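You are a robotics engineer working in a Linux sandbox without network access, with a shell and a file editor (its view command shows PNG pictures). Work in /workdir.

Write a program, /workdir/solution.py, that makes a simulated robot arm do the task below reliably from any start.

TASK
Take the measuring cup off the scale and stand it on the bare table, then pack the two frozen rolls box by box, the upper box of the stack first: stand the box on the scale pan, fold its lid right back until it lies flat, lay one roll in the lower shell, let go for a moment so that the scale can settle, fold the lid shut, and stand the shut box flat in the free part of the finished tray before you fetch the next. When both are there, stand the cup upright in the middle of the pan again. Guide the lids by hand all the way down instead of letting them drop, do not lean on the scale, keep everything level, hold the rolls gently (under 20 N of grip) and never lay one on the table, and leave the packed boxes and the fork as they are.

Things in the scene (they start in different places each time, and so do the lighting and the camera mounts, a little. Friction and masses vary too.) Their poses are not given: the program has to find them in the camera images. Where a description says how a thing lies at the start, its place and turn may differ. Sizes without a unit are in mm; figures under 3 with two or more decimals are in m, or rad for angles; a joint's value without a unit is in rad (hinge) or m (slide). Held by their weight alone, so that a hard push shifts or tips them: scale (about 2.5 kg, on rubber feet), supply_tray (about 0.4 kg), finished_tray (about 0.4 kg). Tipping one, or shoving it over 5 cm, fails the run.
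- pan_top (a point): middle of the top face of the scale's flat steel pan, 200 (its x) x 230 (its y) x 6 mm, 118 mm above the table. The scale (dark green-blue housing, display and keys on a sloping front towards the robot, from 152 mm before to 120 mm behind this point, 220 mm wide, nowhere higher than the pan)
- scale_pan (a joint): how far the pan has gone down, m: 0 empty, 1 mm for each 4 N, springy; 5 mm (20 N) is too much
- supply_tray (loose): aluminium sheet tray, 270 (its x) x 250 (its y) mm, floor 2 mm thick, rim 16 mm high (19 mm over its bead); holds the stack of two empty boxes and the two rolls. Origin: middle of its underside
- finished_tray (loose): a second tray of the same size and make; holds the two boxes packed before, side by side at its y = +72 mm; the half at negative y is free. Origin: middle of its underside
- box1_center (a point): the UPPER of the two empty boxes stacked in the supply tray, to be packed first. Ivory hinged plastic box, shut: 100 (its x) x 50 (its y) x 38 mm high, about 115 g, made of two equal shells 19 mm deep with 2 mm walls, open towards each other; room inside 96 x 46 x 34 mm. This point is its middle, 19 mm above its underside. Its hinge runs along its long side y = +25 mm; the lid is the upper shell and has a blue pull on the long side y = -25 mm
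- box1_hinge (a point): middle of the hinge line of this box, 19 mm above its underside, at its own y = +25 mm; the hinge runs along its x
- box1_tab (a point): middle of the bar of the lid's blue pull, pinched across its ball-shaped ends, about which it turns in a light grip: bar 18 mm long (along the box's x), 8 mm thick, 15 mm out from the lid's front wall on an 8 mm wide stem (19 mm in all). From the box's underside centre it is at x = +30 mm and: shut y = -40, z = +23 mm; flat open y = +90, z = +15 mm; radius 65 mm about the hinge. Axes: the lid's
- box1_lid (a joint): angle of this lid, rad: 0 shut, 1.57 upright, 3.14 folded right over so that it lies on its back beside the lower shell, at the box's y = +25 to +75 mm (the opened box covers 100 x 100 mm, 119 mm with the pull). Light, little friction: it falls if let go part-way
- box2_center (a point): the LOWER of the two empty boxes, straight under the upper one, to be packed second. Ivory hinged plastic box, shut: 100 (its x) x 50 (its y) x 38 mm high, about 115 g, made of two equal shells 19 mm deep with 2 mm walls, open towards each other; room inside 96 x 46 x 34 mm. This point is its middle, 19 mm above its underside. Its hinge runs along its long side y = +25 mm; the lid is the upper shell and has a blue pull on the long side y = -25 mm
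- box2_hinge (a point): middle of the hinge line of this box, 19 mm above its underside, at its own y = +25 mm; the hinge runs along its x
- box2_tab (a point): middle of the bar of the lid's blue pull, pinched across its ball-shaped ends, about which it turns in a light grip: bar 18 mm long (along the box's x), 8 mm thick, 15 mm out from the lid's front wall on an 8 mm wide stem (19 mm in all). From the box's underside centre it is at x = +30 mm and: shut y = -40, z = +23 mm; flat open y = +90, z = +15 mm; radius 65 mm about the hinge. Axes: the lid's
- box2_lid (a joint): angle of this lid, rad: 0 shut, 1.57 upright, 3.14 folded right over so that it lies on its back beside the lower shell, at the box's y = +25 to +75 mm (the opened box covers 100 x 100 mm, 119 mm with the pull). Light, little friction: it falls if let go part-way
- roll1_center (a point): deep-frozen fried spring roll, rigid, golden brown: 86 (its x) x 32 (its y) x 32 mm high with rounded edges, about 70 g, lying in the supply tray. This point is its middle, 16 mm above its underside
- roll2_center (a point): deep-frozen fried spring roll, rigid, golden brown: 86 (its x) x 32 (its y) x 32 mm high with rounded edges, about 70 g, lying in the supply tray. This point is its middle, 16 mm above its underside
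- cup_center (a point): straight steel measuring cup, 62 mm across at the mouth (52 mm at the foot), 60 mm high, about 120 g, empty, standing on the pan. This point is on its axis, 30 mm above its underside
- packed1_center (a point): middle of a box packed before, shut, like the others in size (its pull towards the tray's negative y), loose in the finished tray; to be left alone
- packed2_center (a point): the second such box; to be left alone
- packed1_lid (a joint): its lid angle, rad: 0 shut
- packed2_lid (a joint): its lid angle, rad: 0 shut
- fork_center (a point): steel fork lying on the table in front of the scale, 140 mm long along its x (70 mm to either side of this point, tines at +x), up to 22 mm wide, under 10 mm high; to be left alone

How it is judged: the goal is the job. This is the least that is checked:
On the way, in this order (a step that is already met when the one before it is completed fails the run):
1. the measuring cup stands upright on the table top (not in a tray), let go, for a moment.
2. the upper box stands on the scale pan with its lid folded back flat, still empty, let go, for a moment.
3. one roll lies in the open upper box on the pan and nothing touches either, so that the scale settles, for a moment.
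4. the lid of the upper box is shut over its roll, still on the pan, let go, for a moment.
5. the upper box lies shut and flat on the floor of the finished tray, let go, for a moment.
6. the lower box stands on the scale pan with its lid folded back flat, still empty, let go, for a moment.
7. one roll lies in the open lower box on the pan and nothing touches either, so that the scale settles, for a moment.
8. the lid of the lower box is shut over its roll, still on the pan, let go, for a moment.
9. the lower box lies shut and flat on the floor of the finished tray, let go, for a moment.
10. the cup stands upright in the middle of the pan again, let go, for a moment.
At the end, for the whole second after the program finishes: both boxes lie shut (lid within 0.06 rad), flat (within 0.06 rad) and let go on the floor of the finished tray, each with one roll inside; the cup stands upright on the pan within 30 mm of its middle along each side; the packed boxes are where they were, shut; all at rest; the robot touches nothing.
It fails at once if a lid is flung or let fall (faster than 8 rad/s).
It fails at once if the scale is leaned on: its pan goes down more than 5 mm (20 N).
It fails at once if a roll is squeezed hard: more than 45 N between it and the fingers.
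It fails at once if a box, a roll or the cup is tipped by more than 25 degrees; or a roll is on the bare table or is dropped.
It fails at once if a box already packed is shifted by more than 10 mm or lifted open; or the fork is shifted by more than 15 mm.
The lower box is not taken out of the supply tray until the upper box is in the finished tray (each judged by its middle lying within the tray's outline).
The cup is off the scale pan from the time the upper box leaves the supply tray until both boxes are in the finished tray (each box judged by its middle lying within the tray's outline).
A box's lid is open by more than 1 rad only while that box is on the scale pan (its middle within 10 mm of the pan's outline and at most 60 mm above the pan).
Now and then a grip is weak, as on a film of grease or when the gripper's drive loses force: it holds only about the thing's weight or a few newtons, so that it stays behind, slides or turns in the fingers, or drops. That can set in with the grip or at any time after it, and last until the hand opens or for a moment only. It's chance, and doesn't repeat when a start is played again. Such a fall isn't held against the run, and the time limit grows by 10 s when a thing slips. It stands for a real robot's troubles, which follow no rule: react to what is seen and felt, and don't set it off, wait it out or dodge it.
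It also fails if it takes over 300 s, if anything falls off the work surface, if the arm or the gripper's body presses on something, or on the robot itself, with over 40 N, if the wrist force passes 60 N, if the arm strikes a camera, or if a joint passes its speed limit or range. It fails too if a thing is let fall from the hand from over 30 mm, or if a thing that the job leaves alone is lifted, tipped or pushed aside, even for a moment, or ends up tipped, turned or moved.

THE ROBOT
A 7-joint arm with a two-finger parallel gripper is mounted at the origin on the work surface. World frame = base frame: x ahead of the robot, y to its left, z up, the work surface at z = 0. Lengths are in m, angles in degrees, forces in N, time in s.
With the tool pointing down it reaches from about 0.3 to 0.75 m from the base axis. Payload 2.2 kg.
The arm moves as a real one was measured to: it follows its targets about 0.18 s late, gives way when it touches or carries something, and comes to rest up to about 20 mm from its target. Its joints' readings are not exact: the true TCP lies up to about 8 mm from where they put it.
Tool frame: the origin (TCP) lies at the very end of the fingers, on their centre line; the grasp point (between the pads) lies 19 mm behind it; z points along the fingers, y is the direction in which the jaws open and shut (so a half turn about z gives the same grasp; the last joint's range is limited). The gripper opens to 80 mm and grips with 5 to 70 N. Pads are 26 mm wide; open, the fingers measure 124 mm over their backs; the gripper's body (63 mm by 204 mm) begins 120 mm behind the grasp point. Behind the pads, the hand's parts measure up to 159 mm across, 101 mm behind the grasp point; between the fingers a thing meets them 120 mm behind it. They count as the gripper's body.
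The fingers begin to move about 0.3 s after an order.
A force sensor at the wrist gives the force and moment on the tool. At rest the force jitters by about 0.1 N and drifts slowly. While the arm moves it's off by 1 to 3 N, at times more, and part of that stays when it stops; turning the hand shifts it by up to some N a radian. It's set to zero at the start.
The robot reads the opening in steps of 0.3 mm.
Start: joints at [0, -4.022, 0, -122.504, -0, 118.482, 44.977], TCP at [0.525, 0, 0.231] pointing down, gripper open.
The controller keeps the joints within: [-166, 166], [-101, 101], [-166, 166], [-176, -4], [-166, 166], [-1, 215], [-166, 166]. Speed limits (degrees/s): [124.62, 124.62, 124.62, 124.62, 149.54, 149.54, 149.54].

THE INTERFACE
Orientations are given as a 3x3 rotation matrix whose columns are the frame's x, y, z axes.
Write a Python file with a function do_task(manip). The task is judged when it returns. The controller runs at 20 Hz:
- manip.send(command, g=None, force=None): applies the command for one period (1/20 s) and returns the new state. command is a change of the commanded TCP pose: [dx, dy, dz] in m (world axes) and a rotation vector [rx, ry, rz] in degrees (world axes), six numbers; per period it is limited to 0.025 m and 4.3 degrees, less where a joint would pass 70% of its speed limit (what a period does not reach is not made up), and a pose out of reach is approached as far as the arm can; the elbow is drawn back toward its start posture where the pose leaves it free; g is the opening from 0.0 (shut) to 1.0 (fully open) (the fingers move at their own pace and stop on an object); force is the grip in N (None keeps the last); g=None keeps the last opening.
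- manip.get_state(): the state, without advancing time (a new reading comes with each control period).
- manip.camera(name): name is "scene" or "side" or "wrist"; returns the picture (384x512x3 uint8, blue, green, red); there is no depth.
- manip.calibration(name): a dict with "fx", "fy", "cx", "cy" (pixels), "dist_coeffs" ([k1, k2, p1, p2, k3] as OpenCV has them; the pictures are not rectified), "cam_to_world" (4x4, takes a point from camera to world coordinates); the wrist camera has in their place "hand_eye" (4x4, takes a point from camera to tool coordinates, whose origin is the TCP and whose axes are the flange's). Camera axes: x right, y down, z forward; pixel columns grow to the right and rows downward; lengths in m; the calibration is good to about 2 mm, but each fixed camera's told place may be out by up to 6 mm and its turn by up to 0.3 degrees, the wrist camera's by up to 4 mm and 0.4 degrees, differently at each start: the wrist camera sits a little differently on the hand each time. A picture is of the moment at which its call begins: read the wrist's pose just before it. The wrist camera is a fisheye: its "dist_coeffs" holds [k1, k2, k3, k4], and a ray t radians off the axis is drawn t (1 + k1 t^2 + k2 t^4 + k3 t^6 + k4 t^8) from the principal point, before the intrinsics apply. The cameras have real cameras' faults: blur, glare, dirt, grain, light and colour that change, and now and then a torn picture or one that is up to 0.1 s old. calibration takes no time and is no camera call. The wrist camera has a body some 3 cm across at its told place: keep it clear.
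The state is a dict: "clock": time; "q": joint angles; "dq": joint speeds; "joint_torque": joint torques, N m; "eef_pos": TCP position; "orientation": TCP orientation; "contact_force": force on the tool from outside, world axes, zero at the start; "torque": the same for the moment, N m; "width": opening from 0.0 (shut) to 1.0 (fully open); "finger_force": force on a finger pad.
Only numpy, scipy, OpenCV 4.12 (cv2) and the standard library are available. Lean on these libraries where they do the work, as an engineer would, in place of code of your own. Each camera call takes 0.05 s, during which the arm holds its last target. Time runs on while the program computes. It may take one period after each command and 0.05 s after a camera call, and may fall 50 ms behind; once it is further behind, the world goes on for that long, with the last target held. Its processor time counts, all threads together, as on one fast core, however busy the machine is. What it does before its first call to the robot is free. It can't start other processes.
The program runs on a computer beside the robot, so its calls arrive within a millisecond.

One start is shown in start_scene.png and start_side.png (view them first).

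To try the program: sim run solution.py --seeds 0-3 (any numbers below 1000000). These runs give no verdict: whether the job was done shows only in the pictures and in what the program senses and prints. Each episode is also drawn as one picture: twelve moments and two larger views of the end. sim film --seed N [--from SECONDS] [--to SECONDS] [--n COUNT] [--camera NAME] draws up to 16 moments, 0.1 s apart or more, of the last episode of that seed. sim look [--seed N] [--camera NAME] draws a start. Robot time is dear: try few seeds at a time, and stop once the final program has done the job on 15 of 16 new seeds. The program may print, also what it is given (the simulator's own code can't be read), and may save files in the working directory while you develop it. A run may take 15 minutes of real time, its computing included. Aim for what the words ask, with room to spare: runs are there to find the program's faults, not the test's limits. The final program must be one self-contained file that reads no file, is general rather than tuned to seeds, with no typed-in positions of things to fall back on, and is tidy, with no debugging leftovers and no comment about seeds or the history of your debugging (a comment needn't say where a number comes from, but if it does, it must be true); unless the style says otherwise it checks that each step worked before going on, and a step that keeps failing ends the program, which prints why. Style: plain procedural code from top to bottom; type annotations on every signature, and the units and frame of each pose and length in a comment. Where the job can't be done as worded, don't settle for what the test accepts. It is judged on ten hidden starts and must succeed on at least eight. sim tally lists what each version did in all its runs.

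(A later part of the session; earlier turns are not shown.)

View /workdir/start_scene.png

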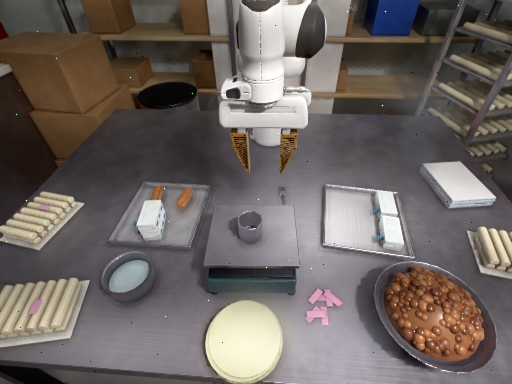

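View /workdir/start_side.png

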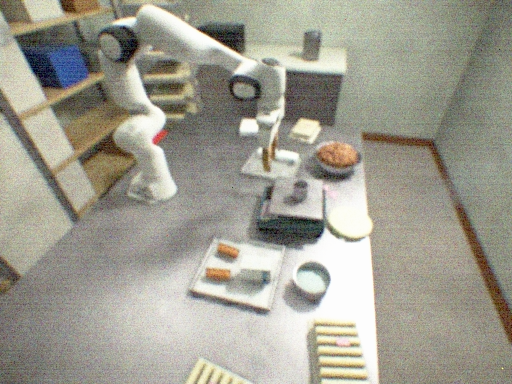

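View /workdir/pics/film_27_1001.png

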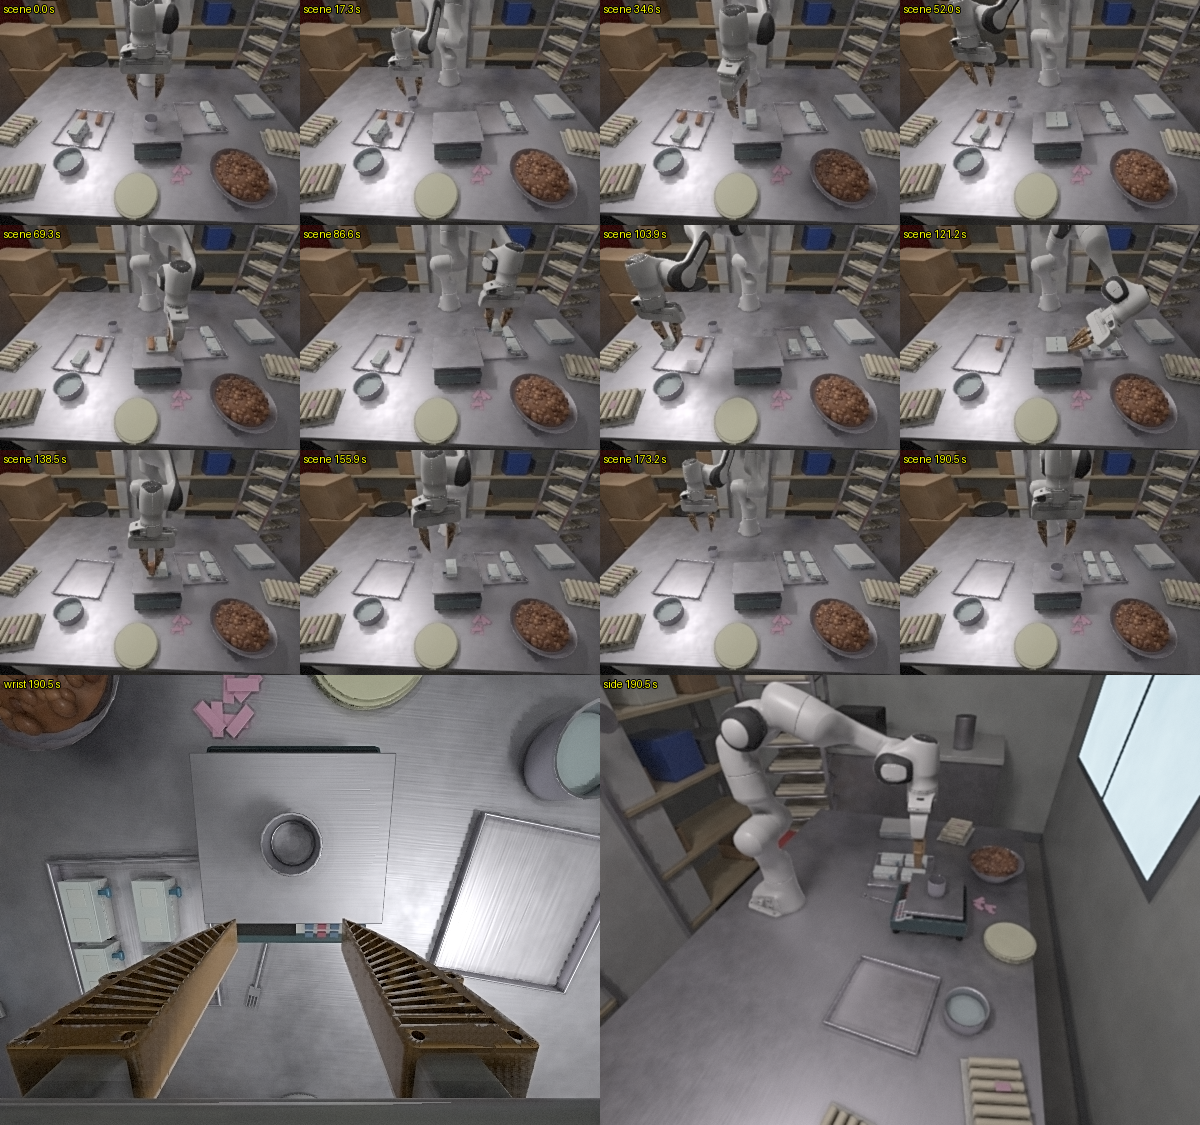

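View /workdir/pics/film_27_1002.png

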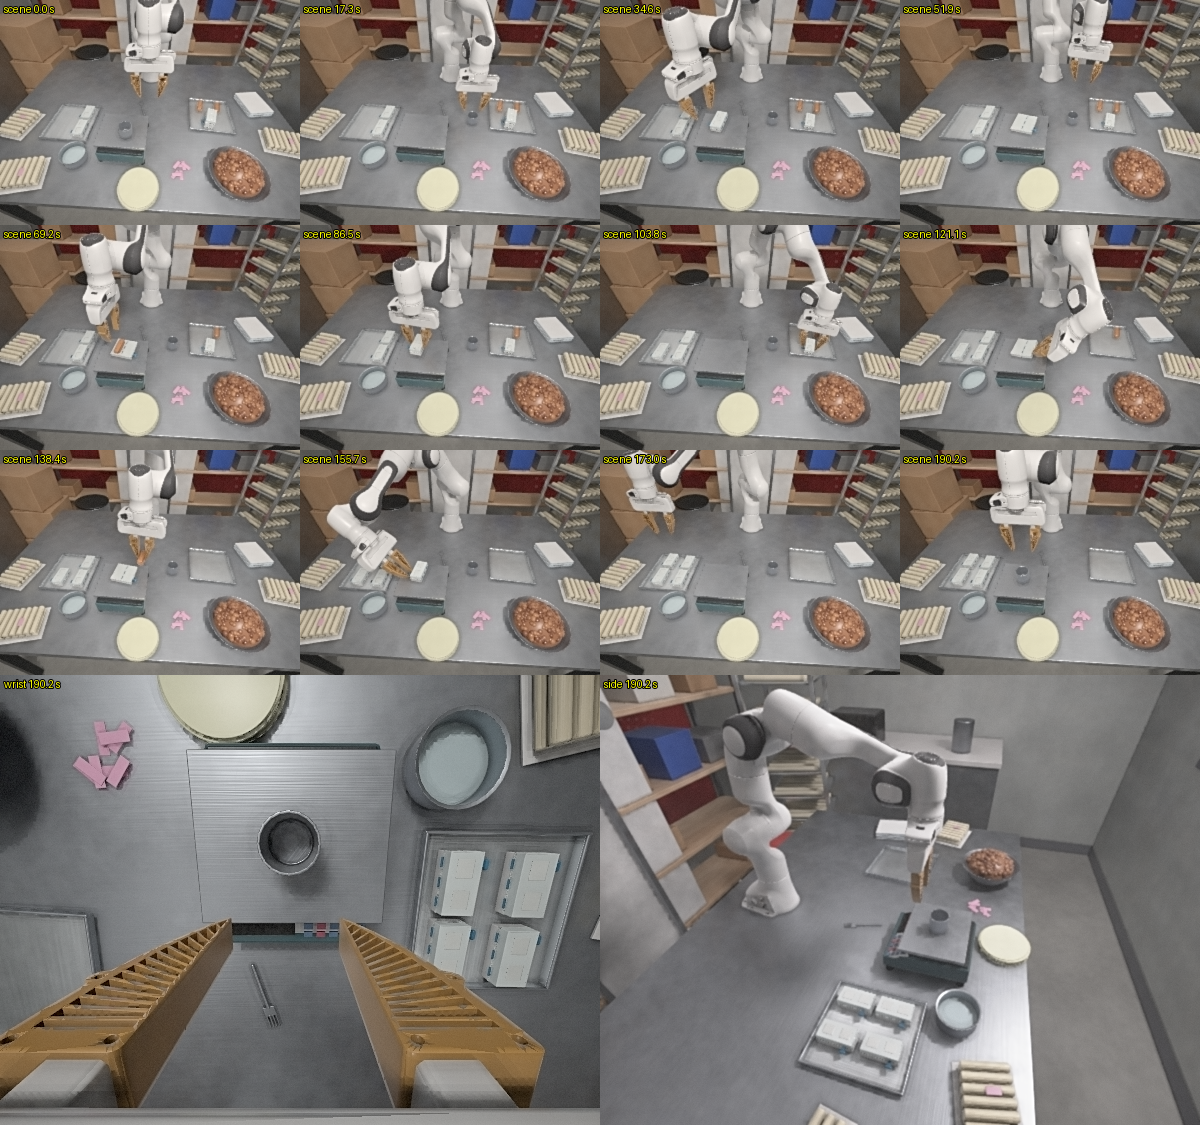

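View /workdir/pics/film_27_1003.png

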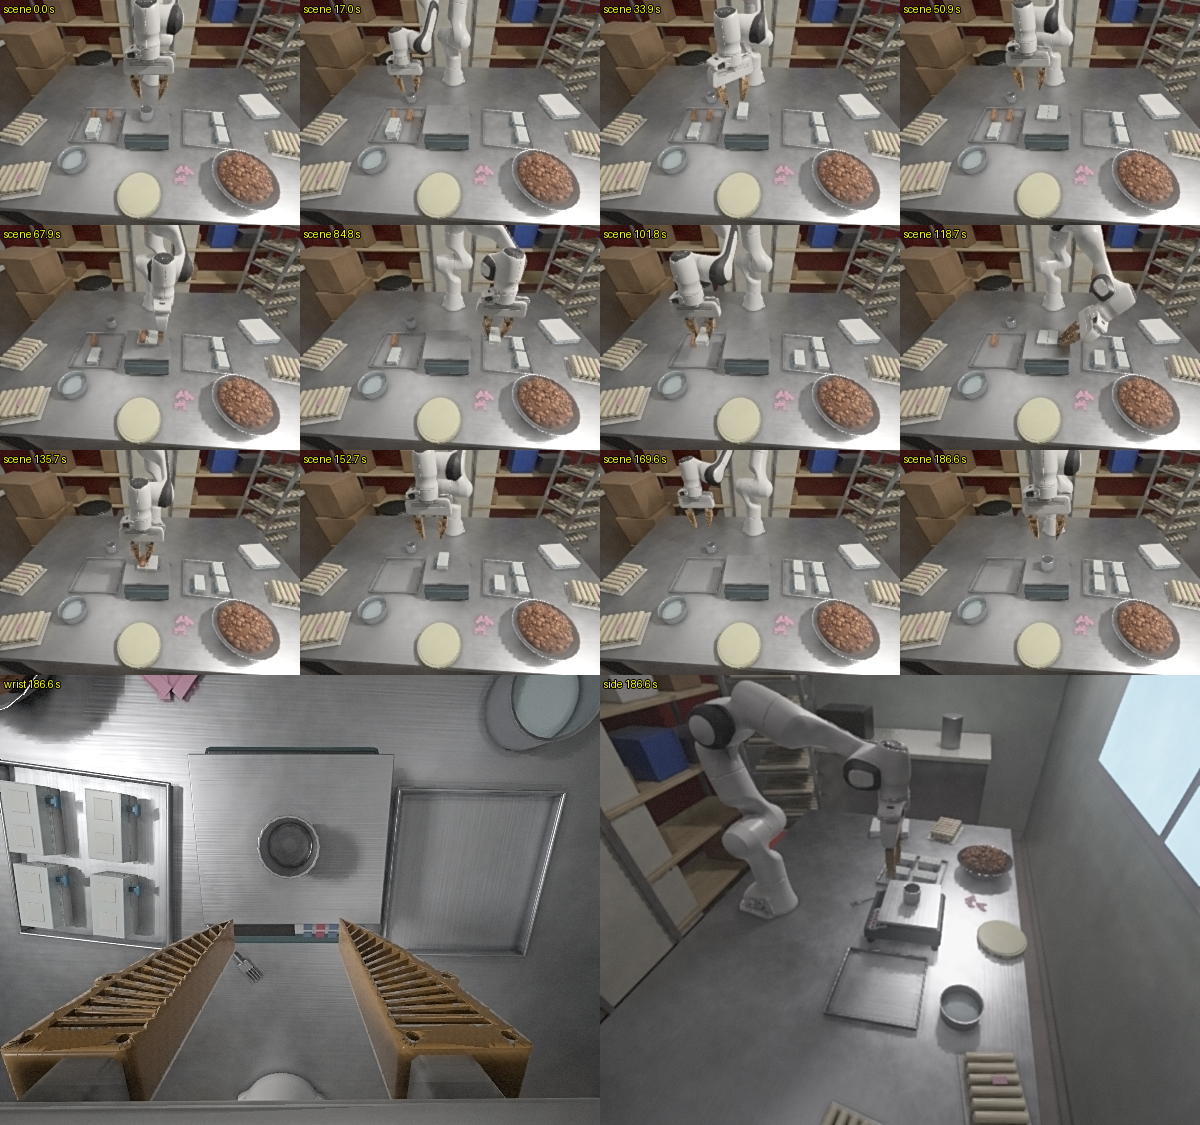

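```bash
cd /workdir; sim run solution.py --seeds 1004-1007 | tee dev/acc2.txt | grep -v -e 'cup on the' -e 'box on the pan' -e 'lid open' -e 'roll in the' -e 'lid shut' -e 'box in the fin' -e printed; sim tally | tail -1
```

```text
seed 1004: ran (191.67 s, 0.97 s of it while the program computed)
  peaks (forces smoothed over 0.04 s; joint_speed as a share of its limit): {'wrist_N': 3.25, 'joint_speed': 0.5}
     190.3 s  cup back on the pan: done
seed 1005: ran (188.03 s, 0.88 s of it while the program computed)
  peaks (forces smoothed over 0.04 s; joint_speed as a share of its limit): {'wrist_N': 3.19, 'joint_speed': 0.47}
     186.6 s  cup back on the pan: done
seed 1006: ran (190.22 s, 0.97 s of it while the program computed)
  peaks (forces smoothed over 0.04 s; joint_speed as a share of its limit): {'wrist_N': 3.77, 'joint_speed': 0.47}
     188.8 s  cup back on the pan: done
seed 1007: ran (187.7 s, 0.85 s of it while the program computed)
  peaks (forces smoothed over 0.04 s; joint_speed as a share of its limit): {'wrist_N': 3.24, 'joint_speed': 0.47}
     186.3 s  cup back on the pan: done
seed 1004 drawn, picture: /workdir/pics/film_31_1004.png
seed 1005 drawn, picture: /workdir/pics/film_31_1005.png
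seed 1006 drawn, picture: /workdir/pics/film_31_1006.png
seed 1007 drawn, picture: /workdir/pics/film_31_1007.png
4 run
version 14, solution.py as it stands: 8 runs, on seeds 1000-1007; peak wrist force 4 N, highest fall 2 mm, largest shift of a thing to be left alone 0 mm
```

View /workdir/pics/film_31_1004.png

View /workdir/pics/film_31_1005.png

View /workdir/pics/film_31_1006.png

View /workdir/pics/film_31_1007.png

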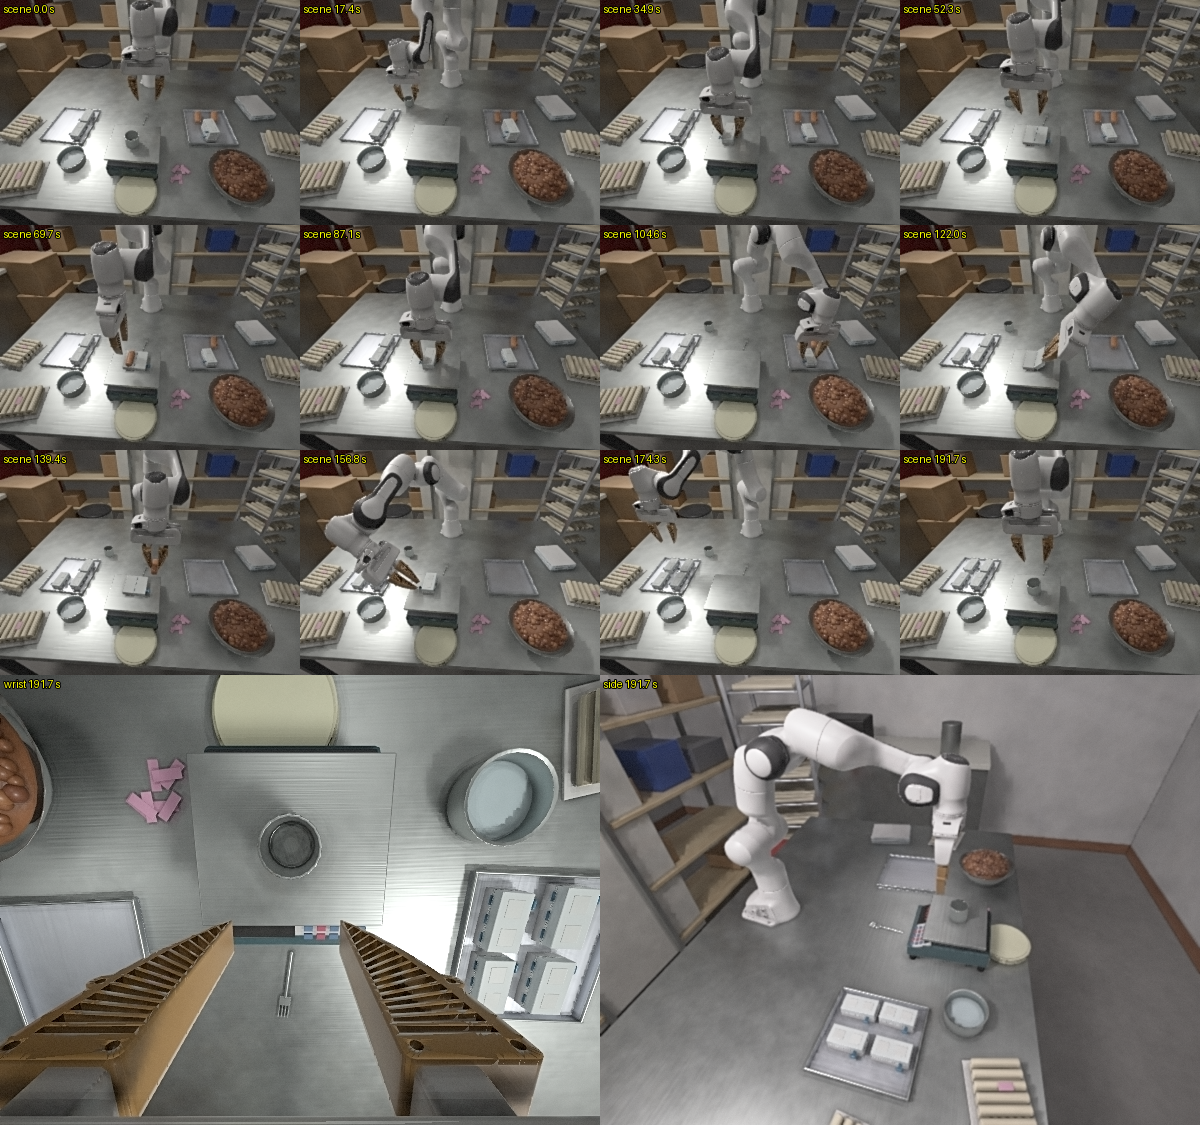

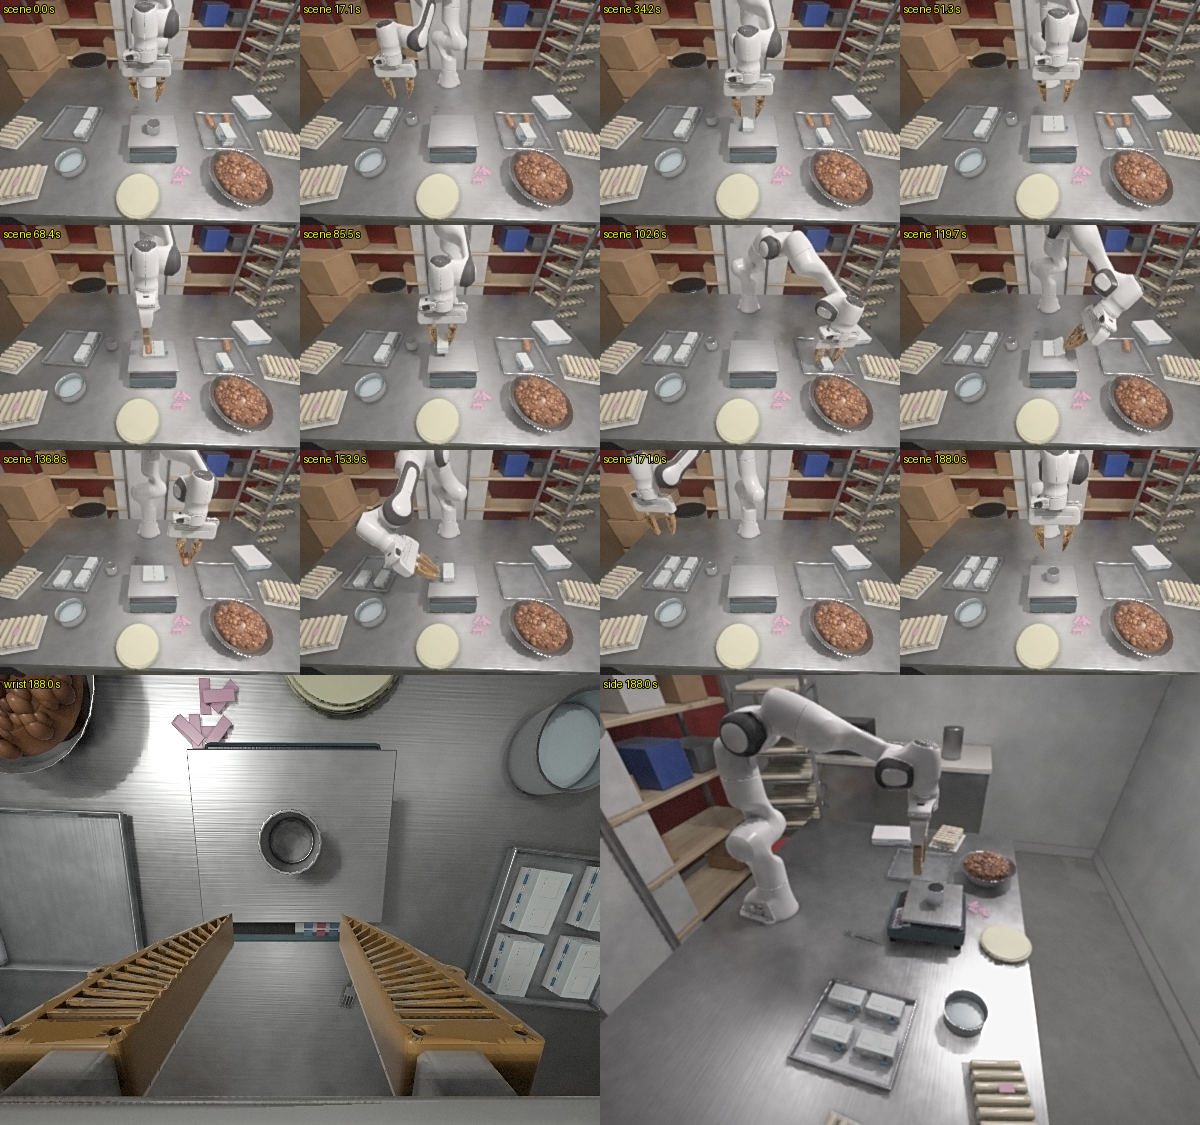

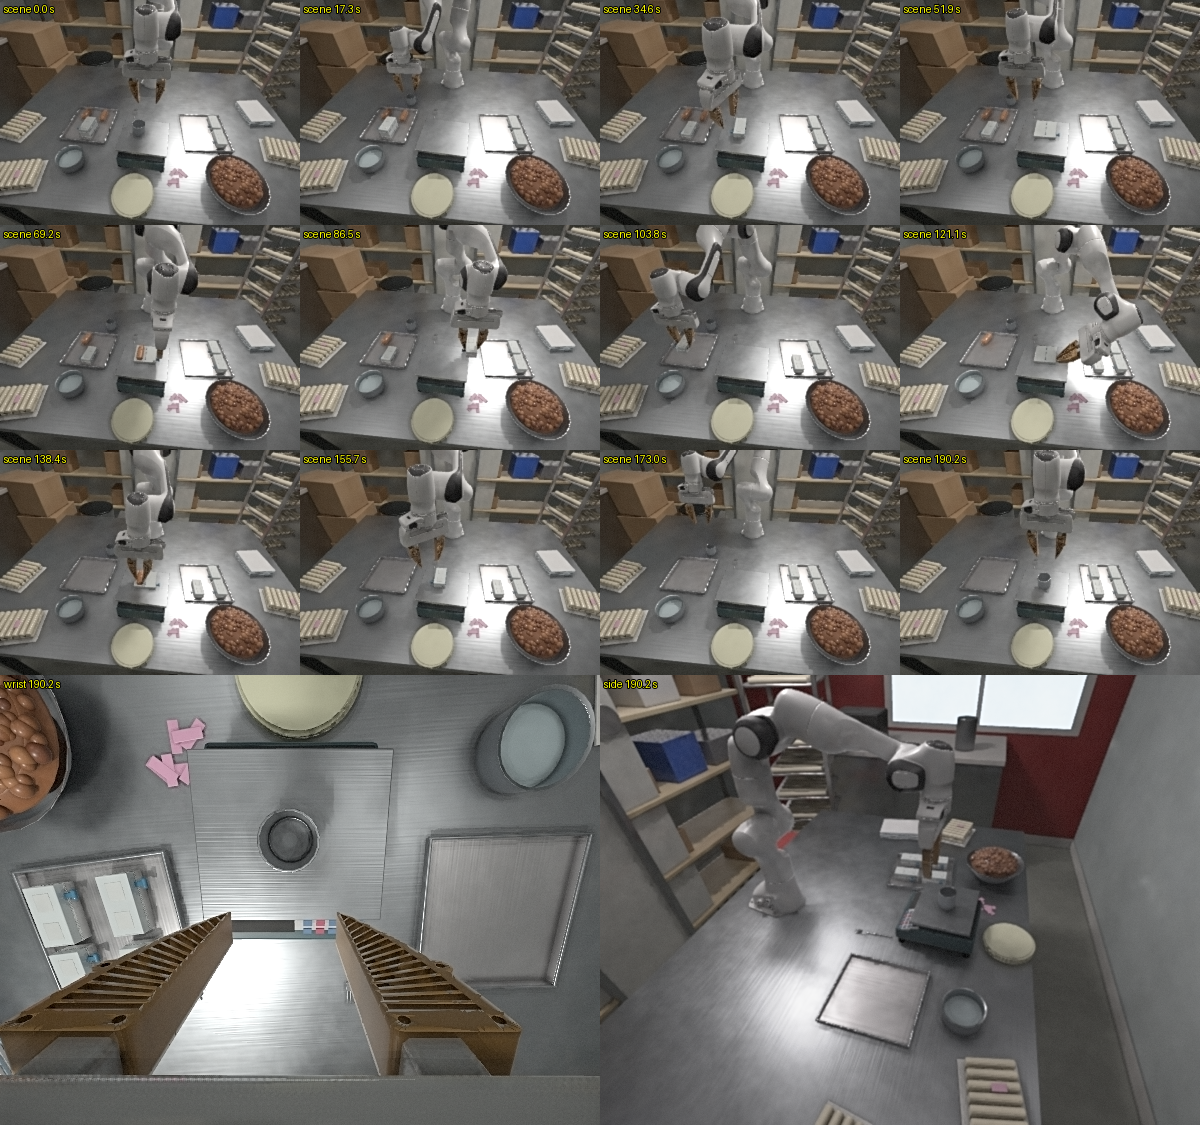

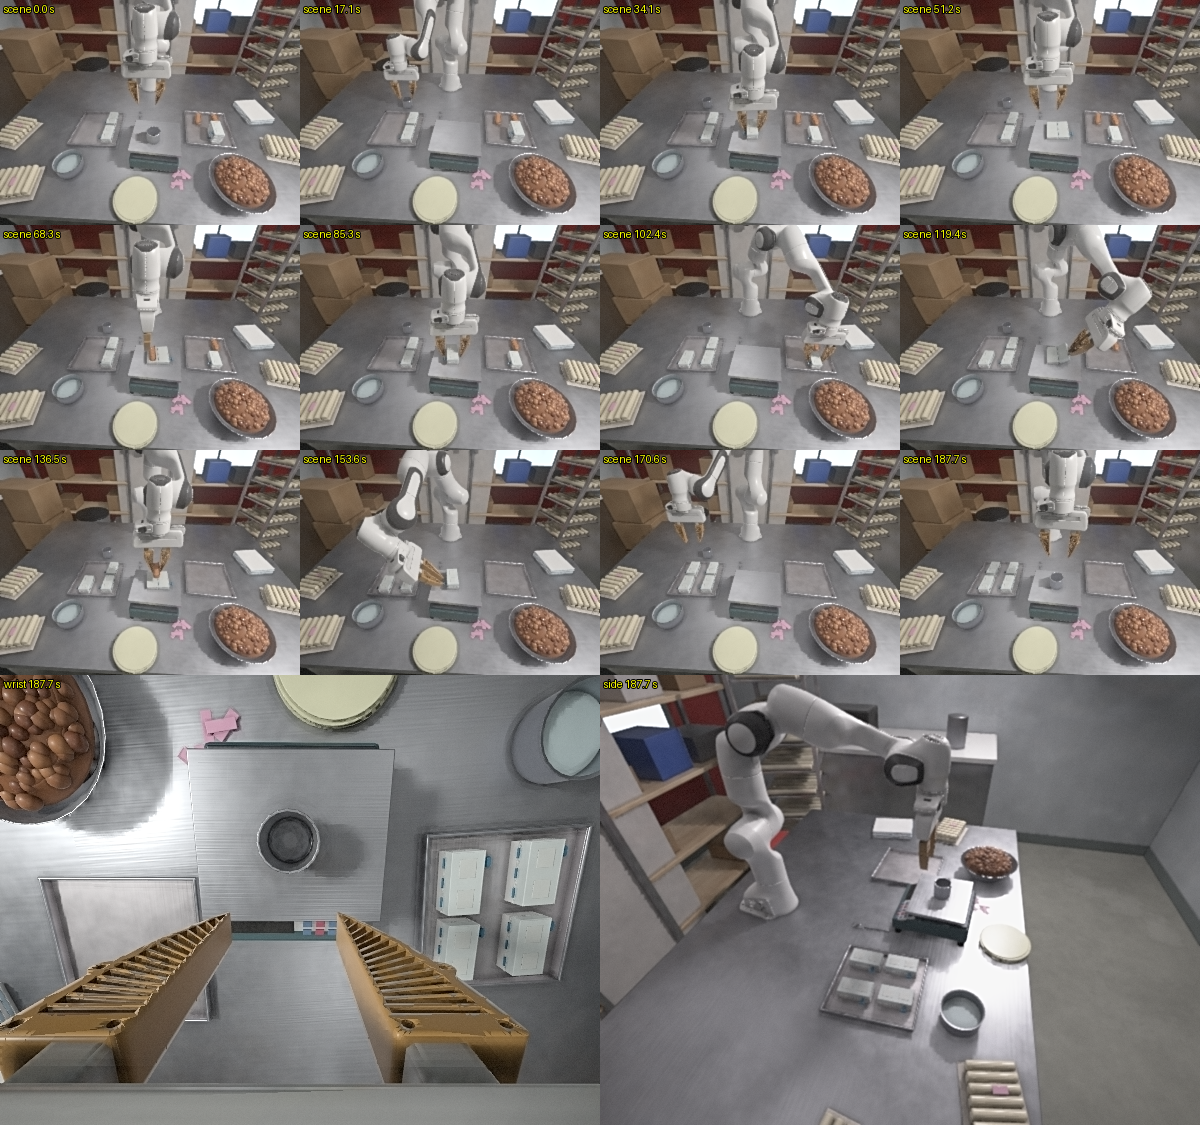

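```bash
cd /workdir; sim run solution.py --seeds 1008-1011 | tee dev/acc3.txt | grep -v -e 'cup on the' -e 'box on the pan' -e 'lid open' -e 'roll in the' -e 'lid shut' -e 'box in the fin' -e printed; sim tally | tail -1
```

```text
seed 1008: ran (187.84 s, 0.84 s of it while the program computed)
  peaks (forces smoothed over 0.04 s; joint_speed as a share of its limit): {'wrist_N': 2.96, 'joint_speed': 0.49}
     186.4 s  cup back on the pan: done
seed 1009: ran (208.65 s, 1.0 s of it while the program computed)
  peaks (forces smoothed over 0.04 s; joint_speed as a share of its limit): {'wrist_N': 3.08, 'joint_speed': 0.48}
     137.3 s  moving the roll: it slipped out of the fingers
     207.2 s  cup back on the pan: done
seed 1010: ran (187.83 s, 0.83 s of it while the program computed)
  peaks (forces smoothed over 0.04 s; joint_speed as a share of its limit): {'wrist_N': 3.15, 'joint_speed': 0.48}
     186.4 s  cup back on the pan: done
seed 1011: ran (188.78 s, 0.83 s of it while the program computed)
  peaks (forces smoothed over 0.04 s; joint_speed as a share of its limit): {'wrist_N': 3.23, 'joint_speed': 0.48}
     187.4 s  cup back on the pan: done
seed 1008 drawn, picture: /workdir/pics/film_35_1008.png
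seed 1009 drawn, picture: /workdir/pics/film_35_1009.png
seed 1010 drawn, picture: /workdir/pics/film_35_1010.png
seed 1011 drawn, picture: /workdir/pics/film_35_1011.png
4 run
version 14, solution.py as it stands: 12 runs, on seeds 1000-1011; peak wrist force 4 N, highest fall 2 mm, largest shift of a thing to be left alone 0 mm
```

View /workdir/pics/film_35_1008.png

View /workdir/pics/film_35_1009.png

View /workdir/pics/film_35_1010.png

View /workdir/pics/film_35_1011.png

```bash
cd /workdir; sim film --seed 1009 --from 134.5 --to 139 --n 16 --camera wrist
```

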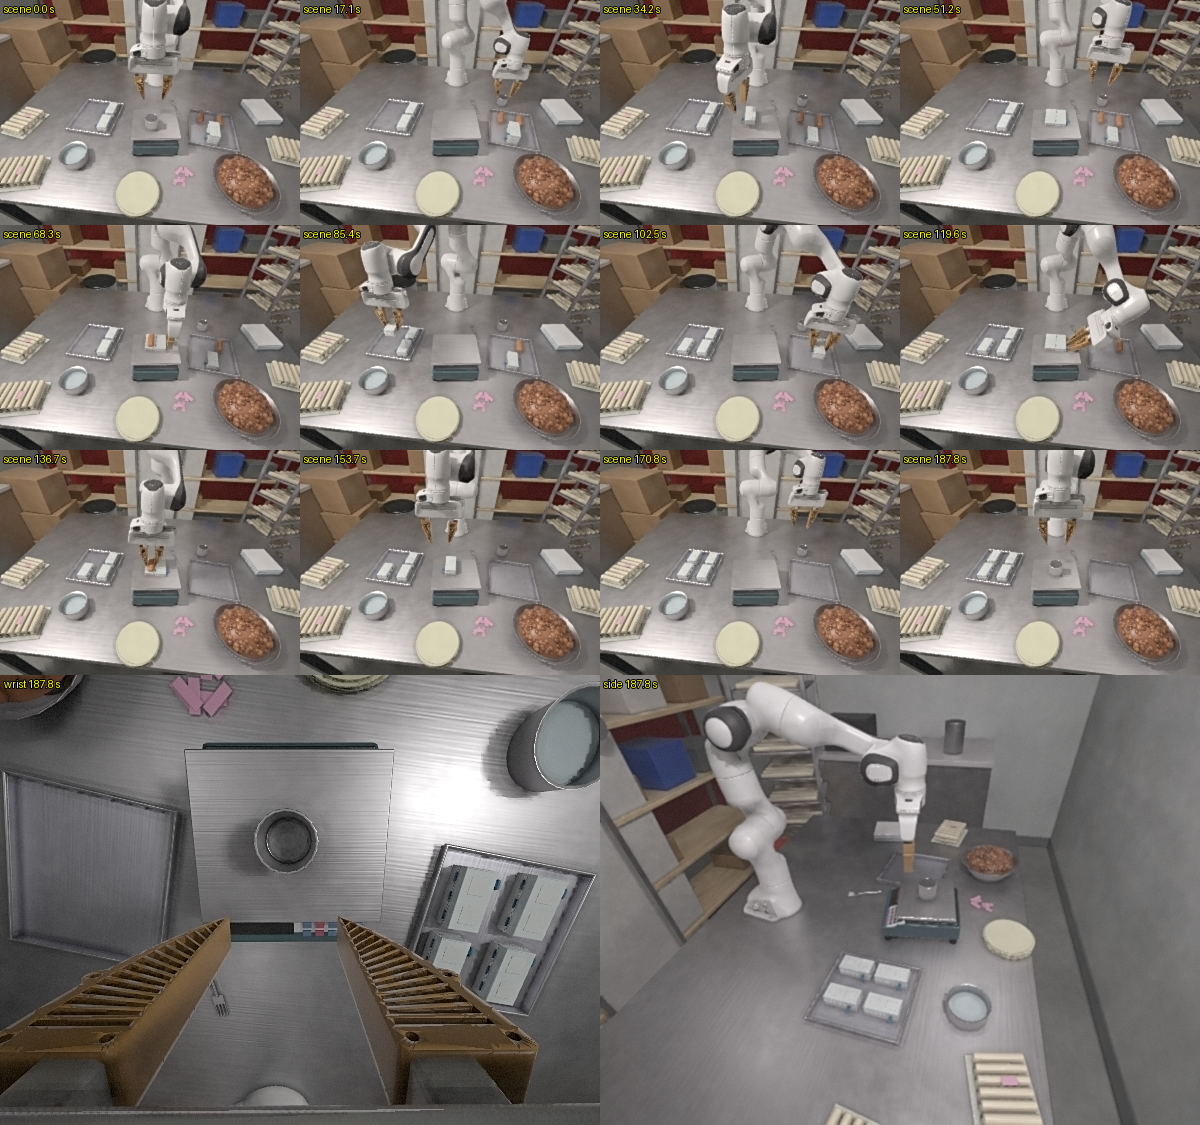

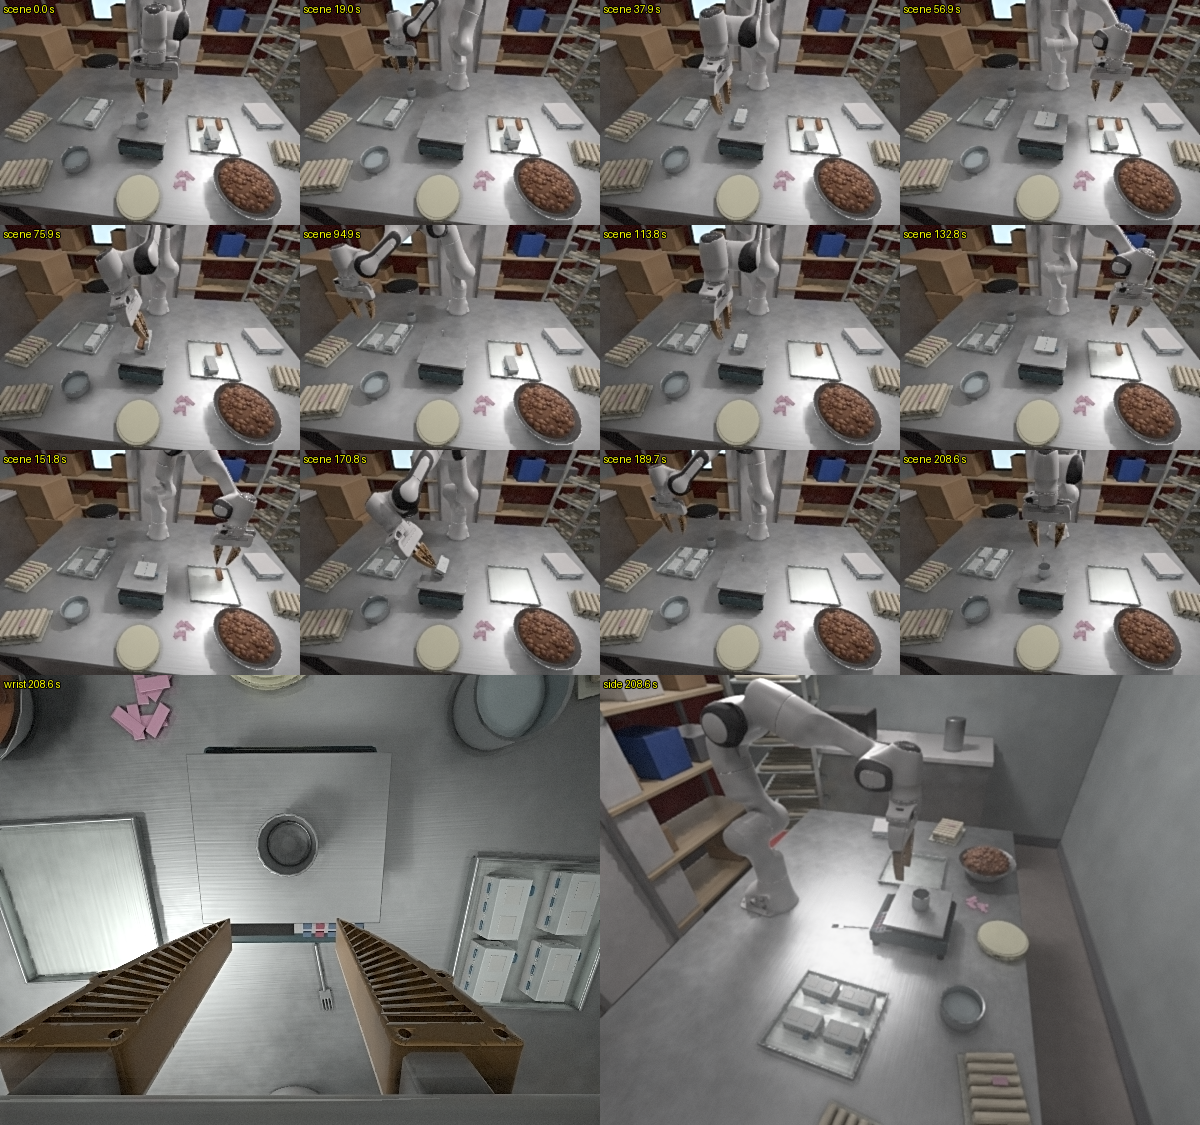

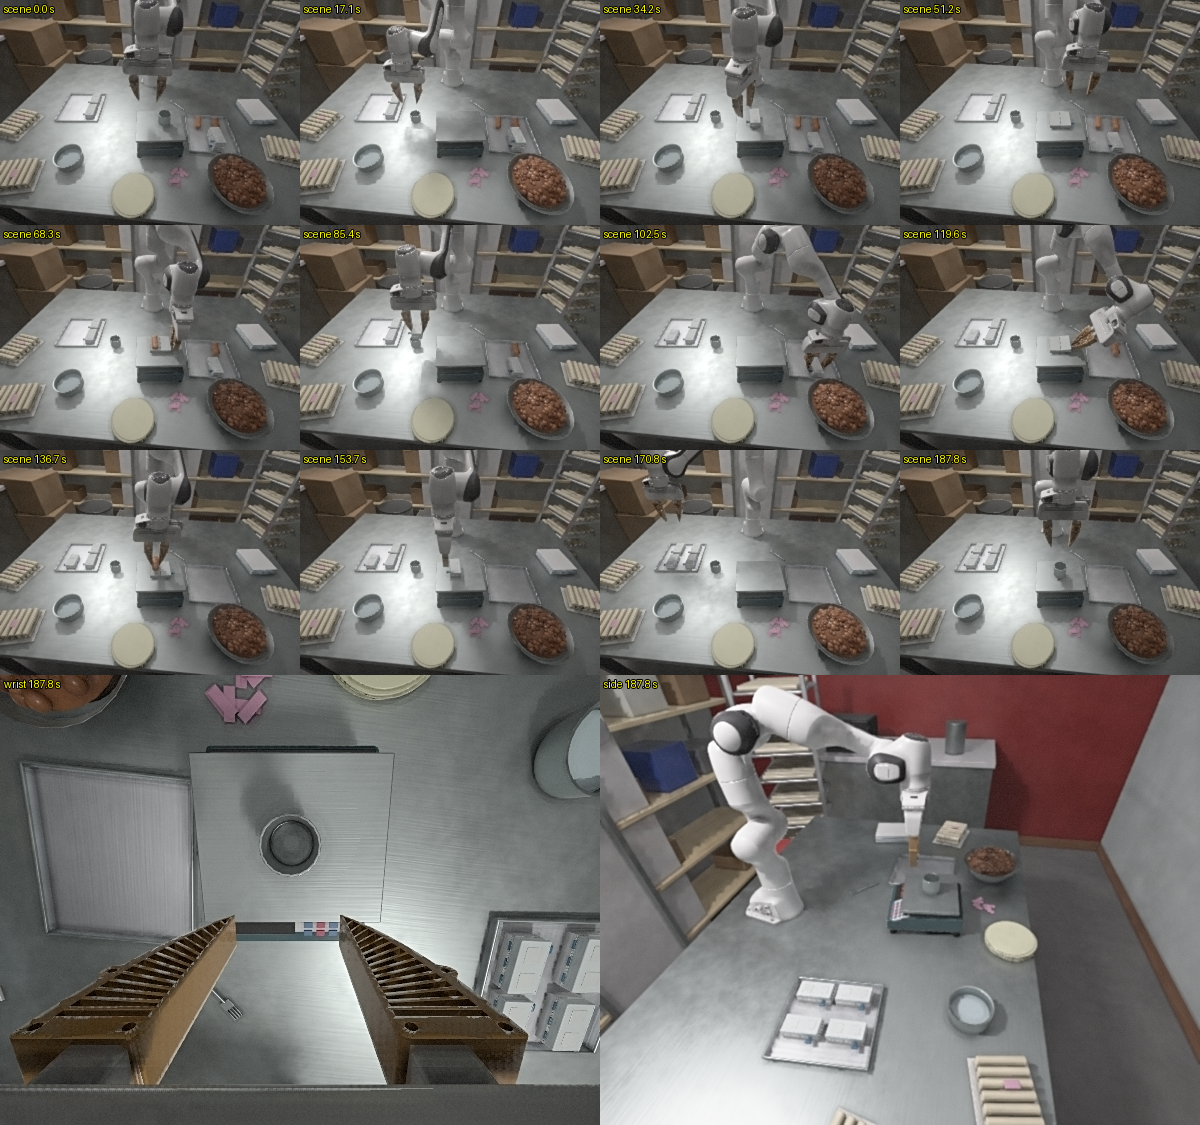

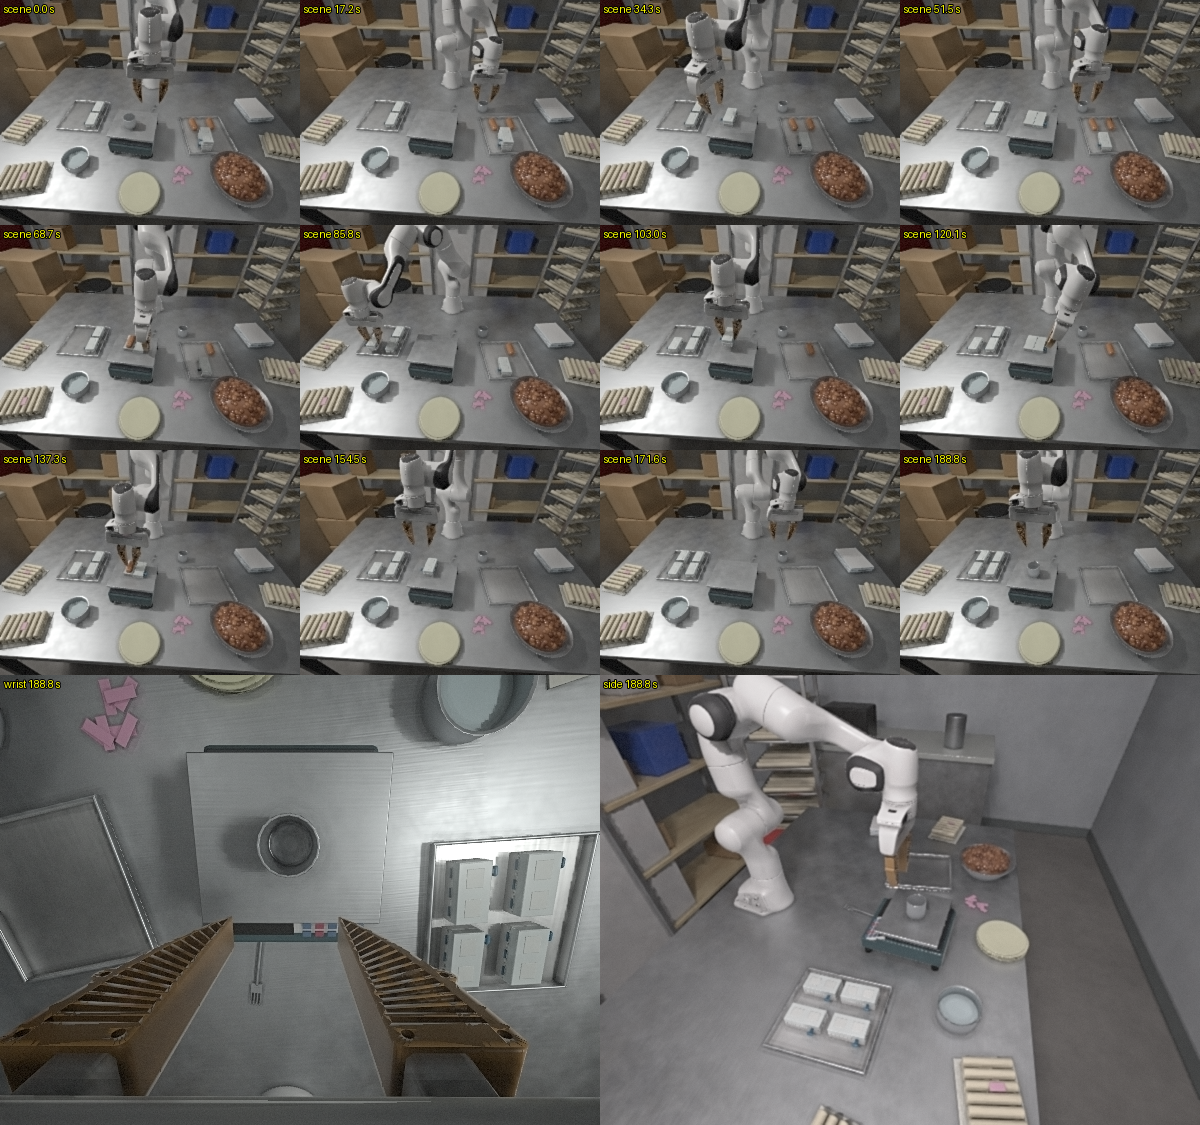

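```text
picture: /workdir/pics/part_8_1009.png
```

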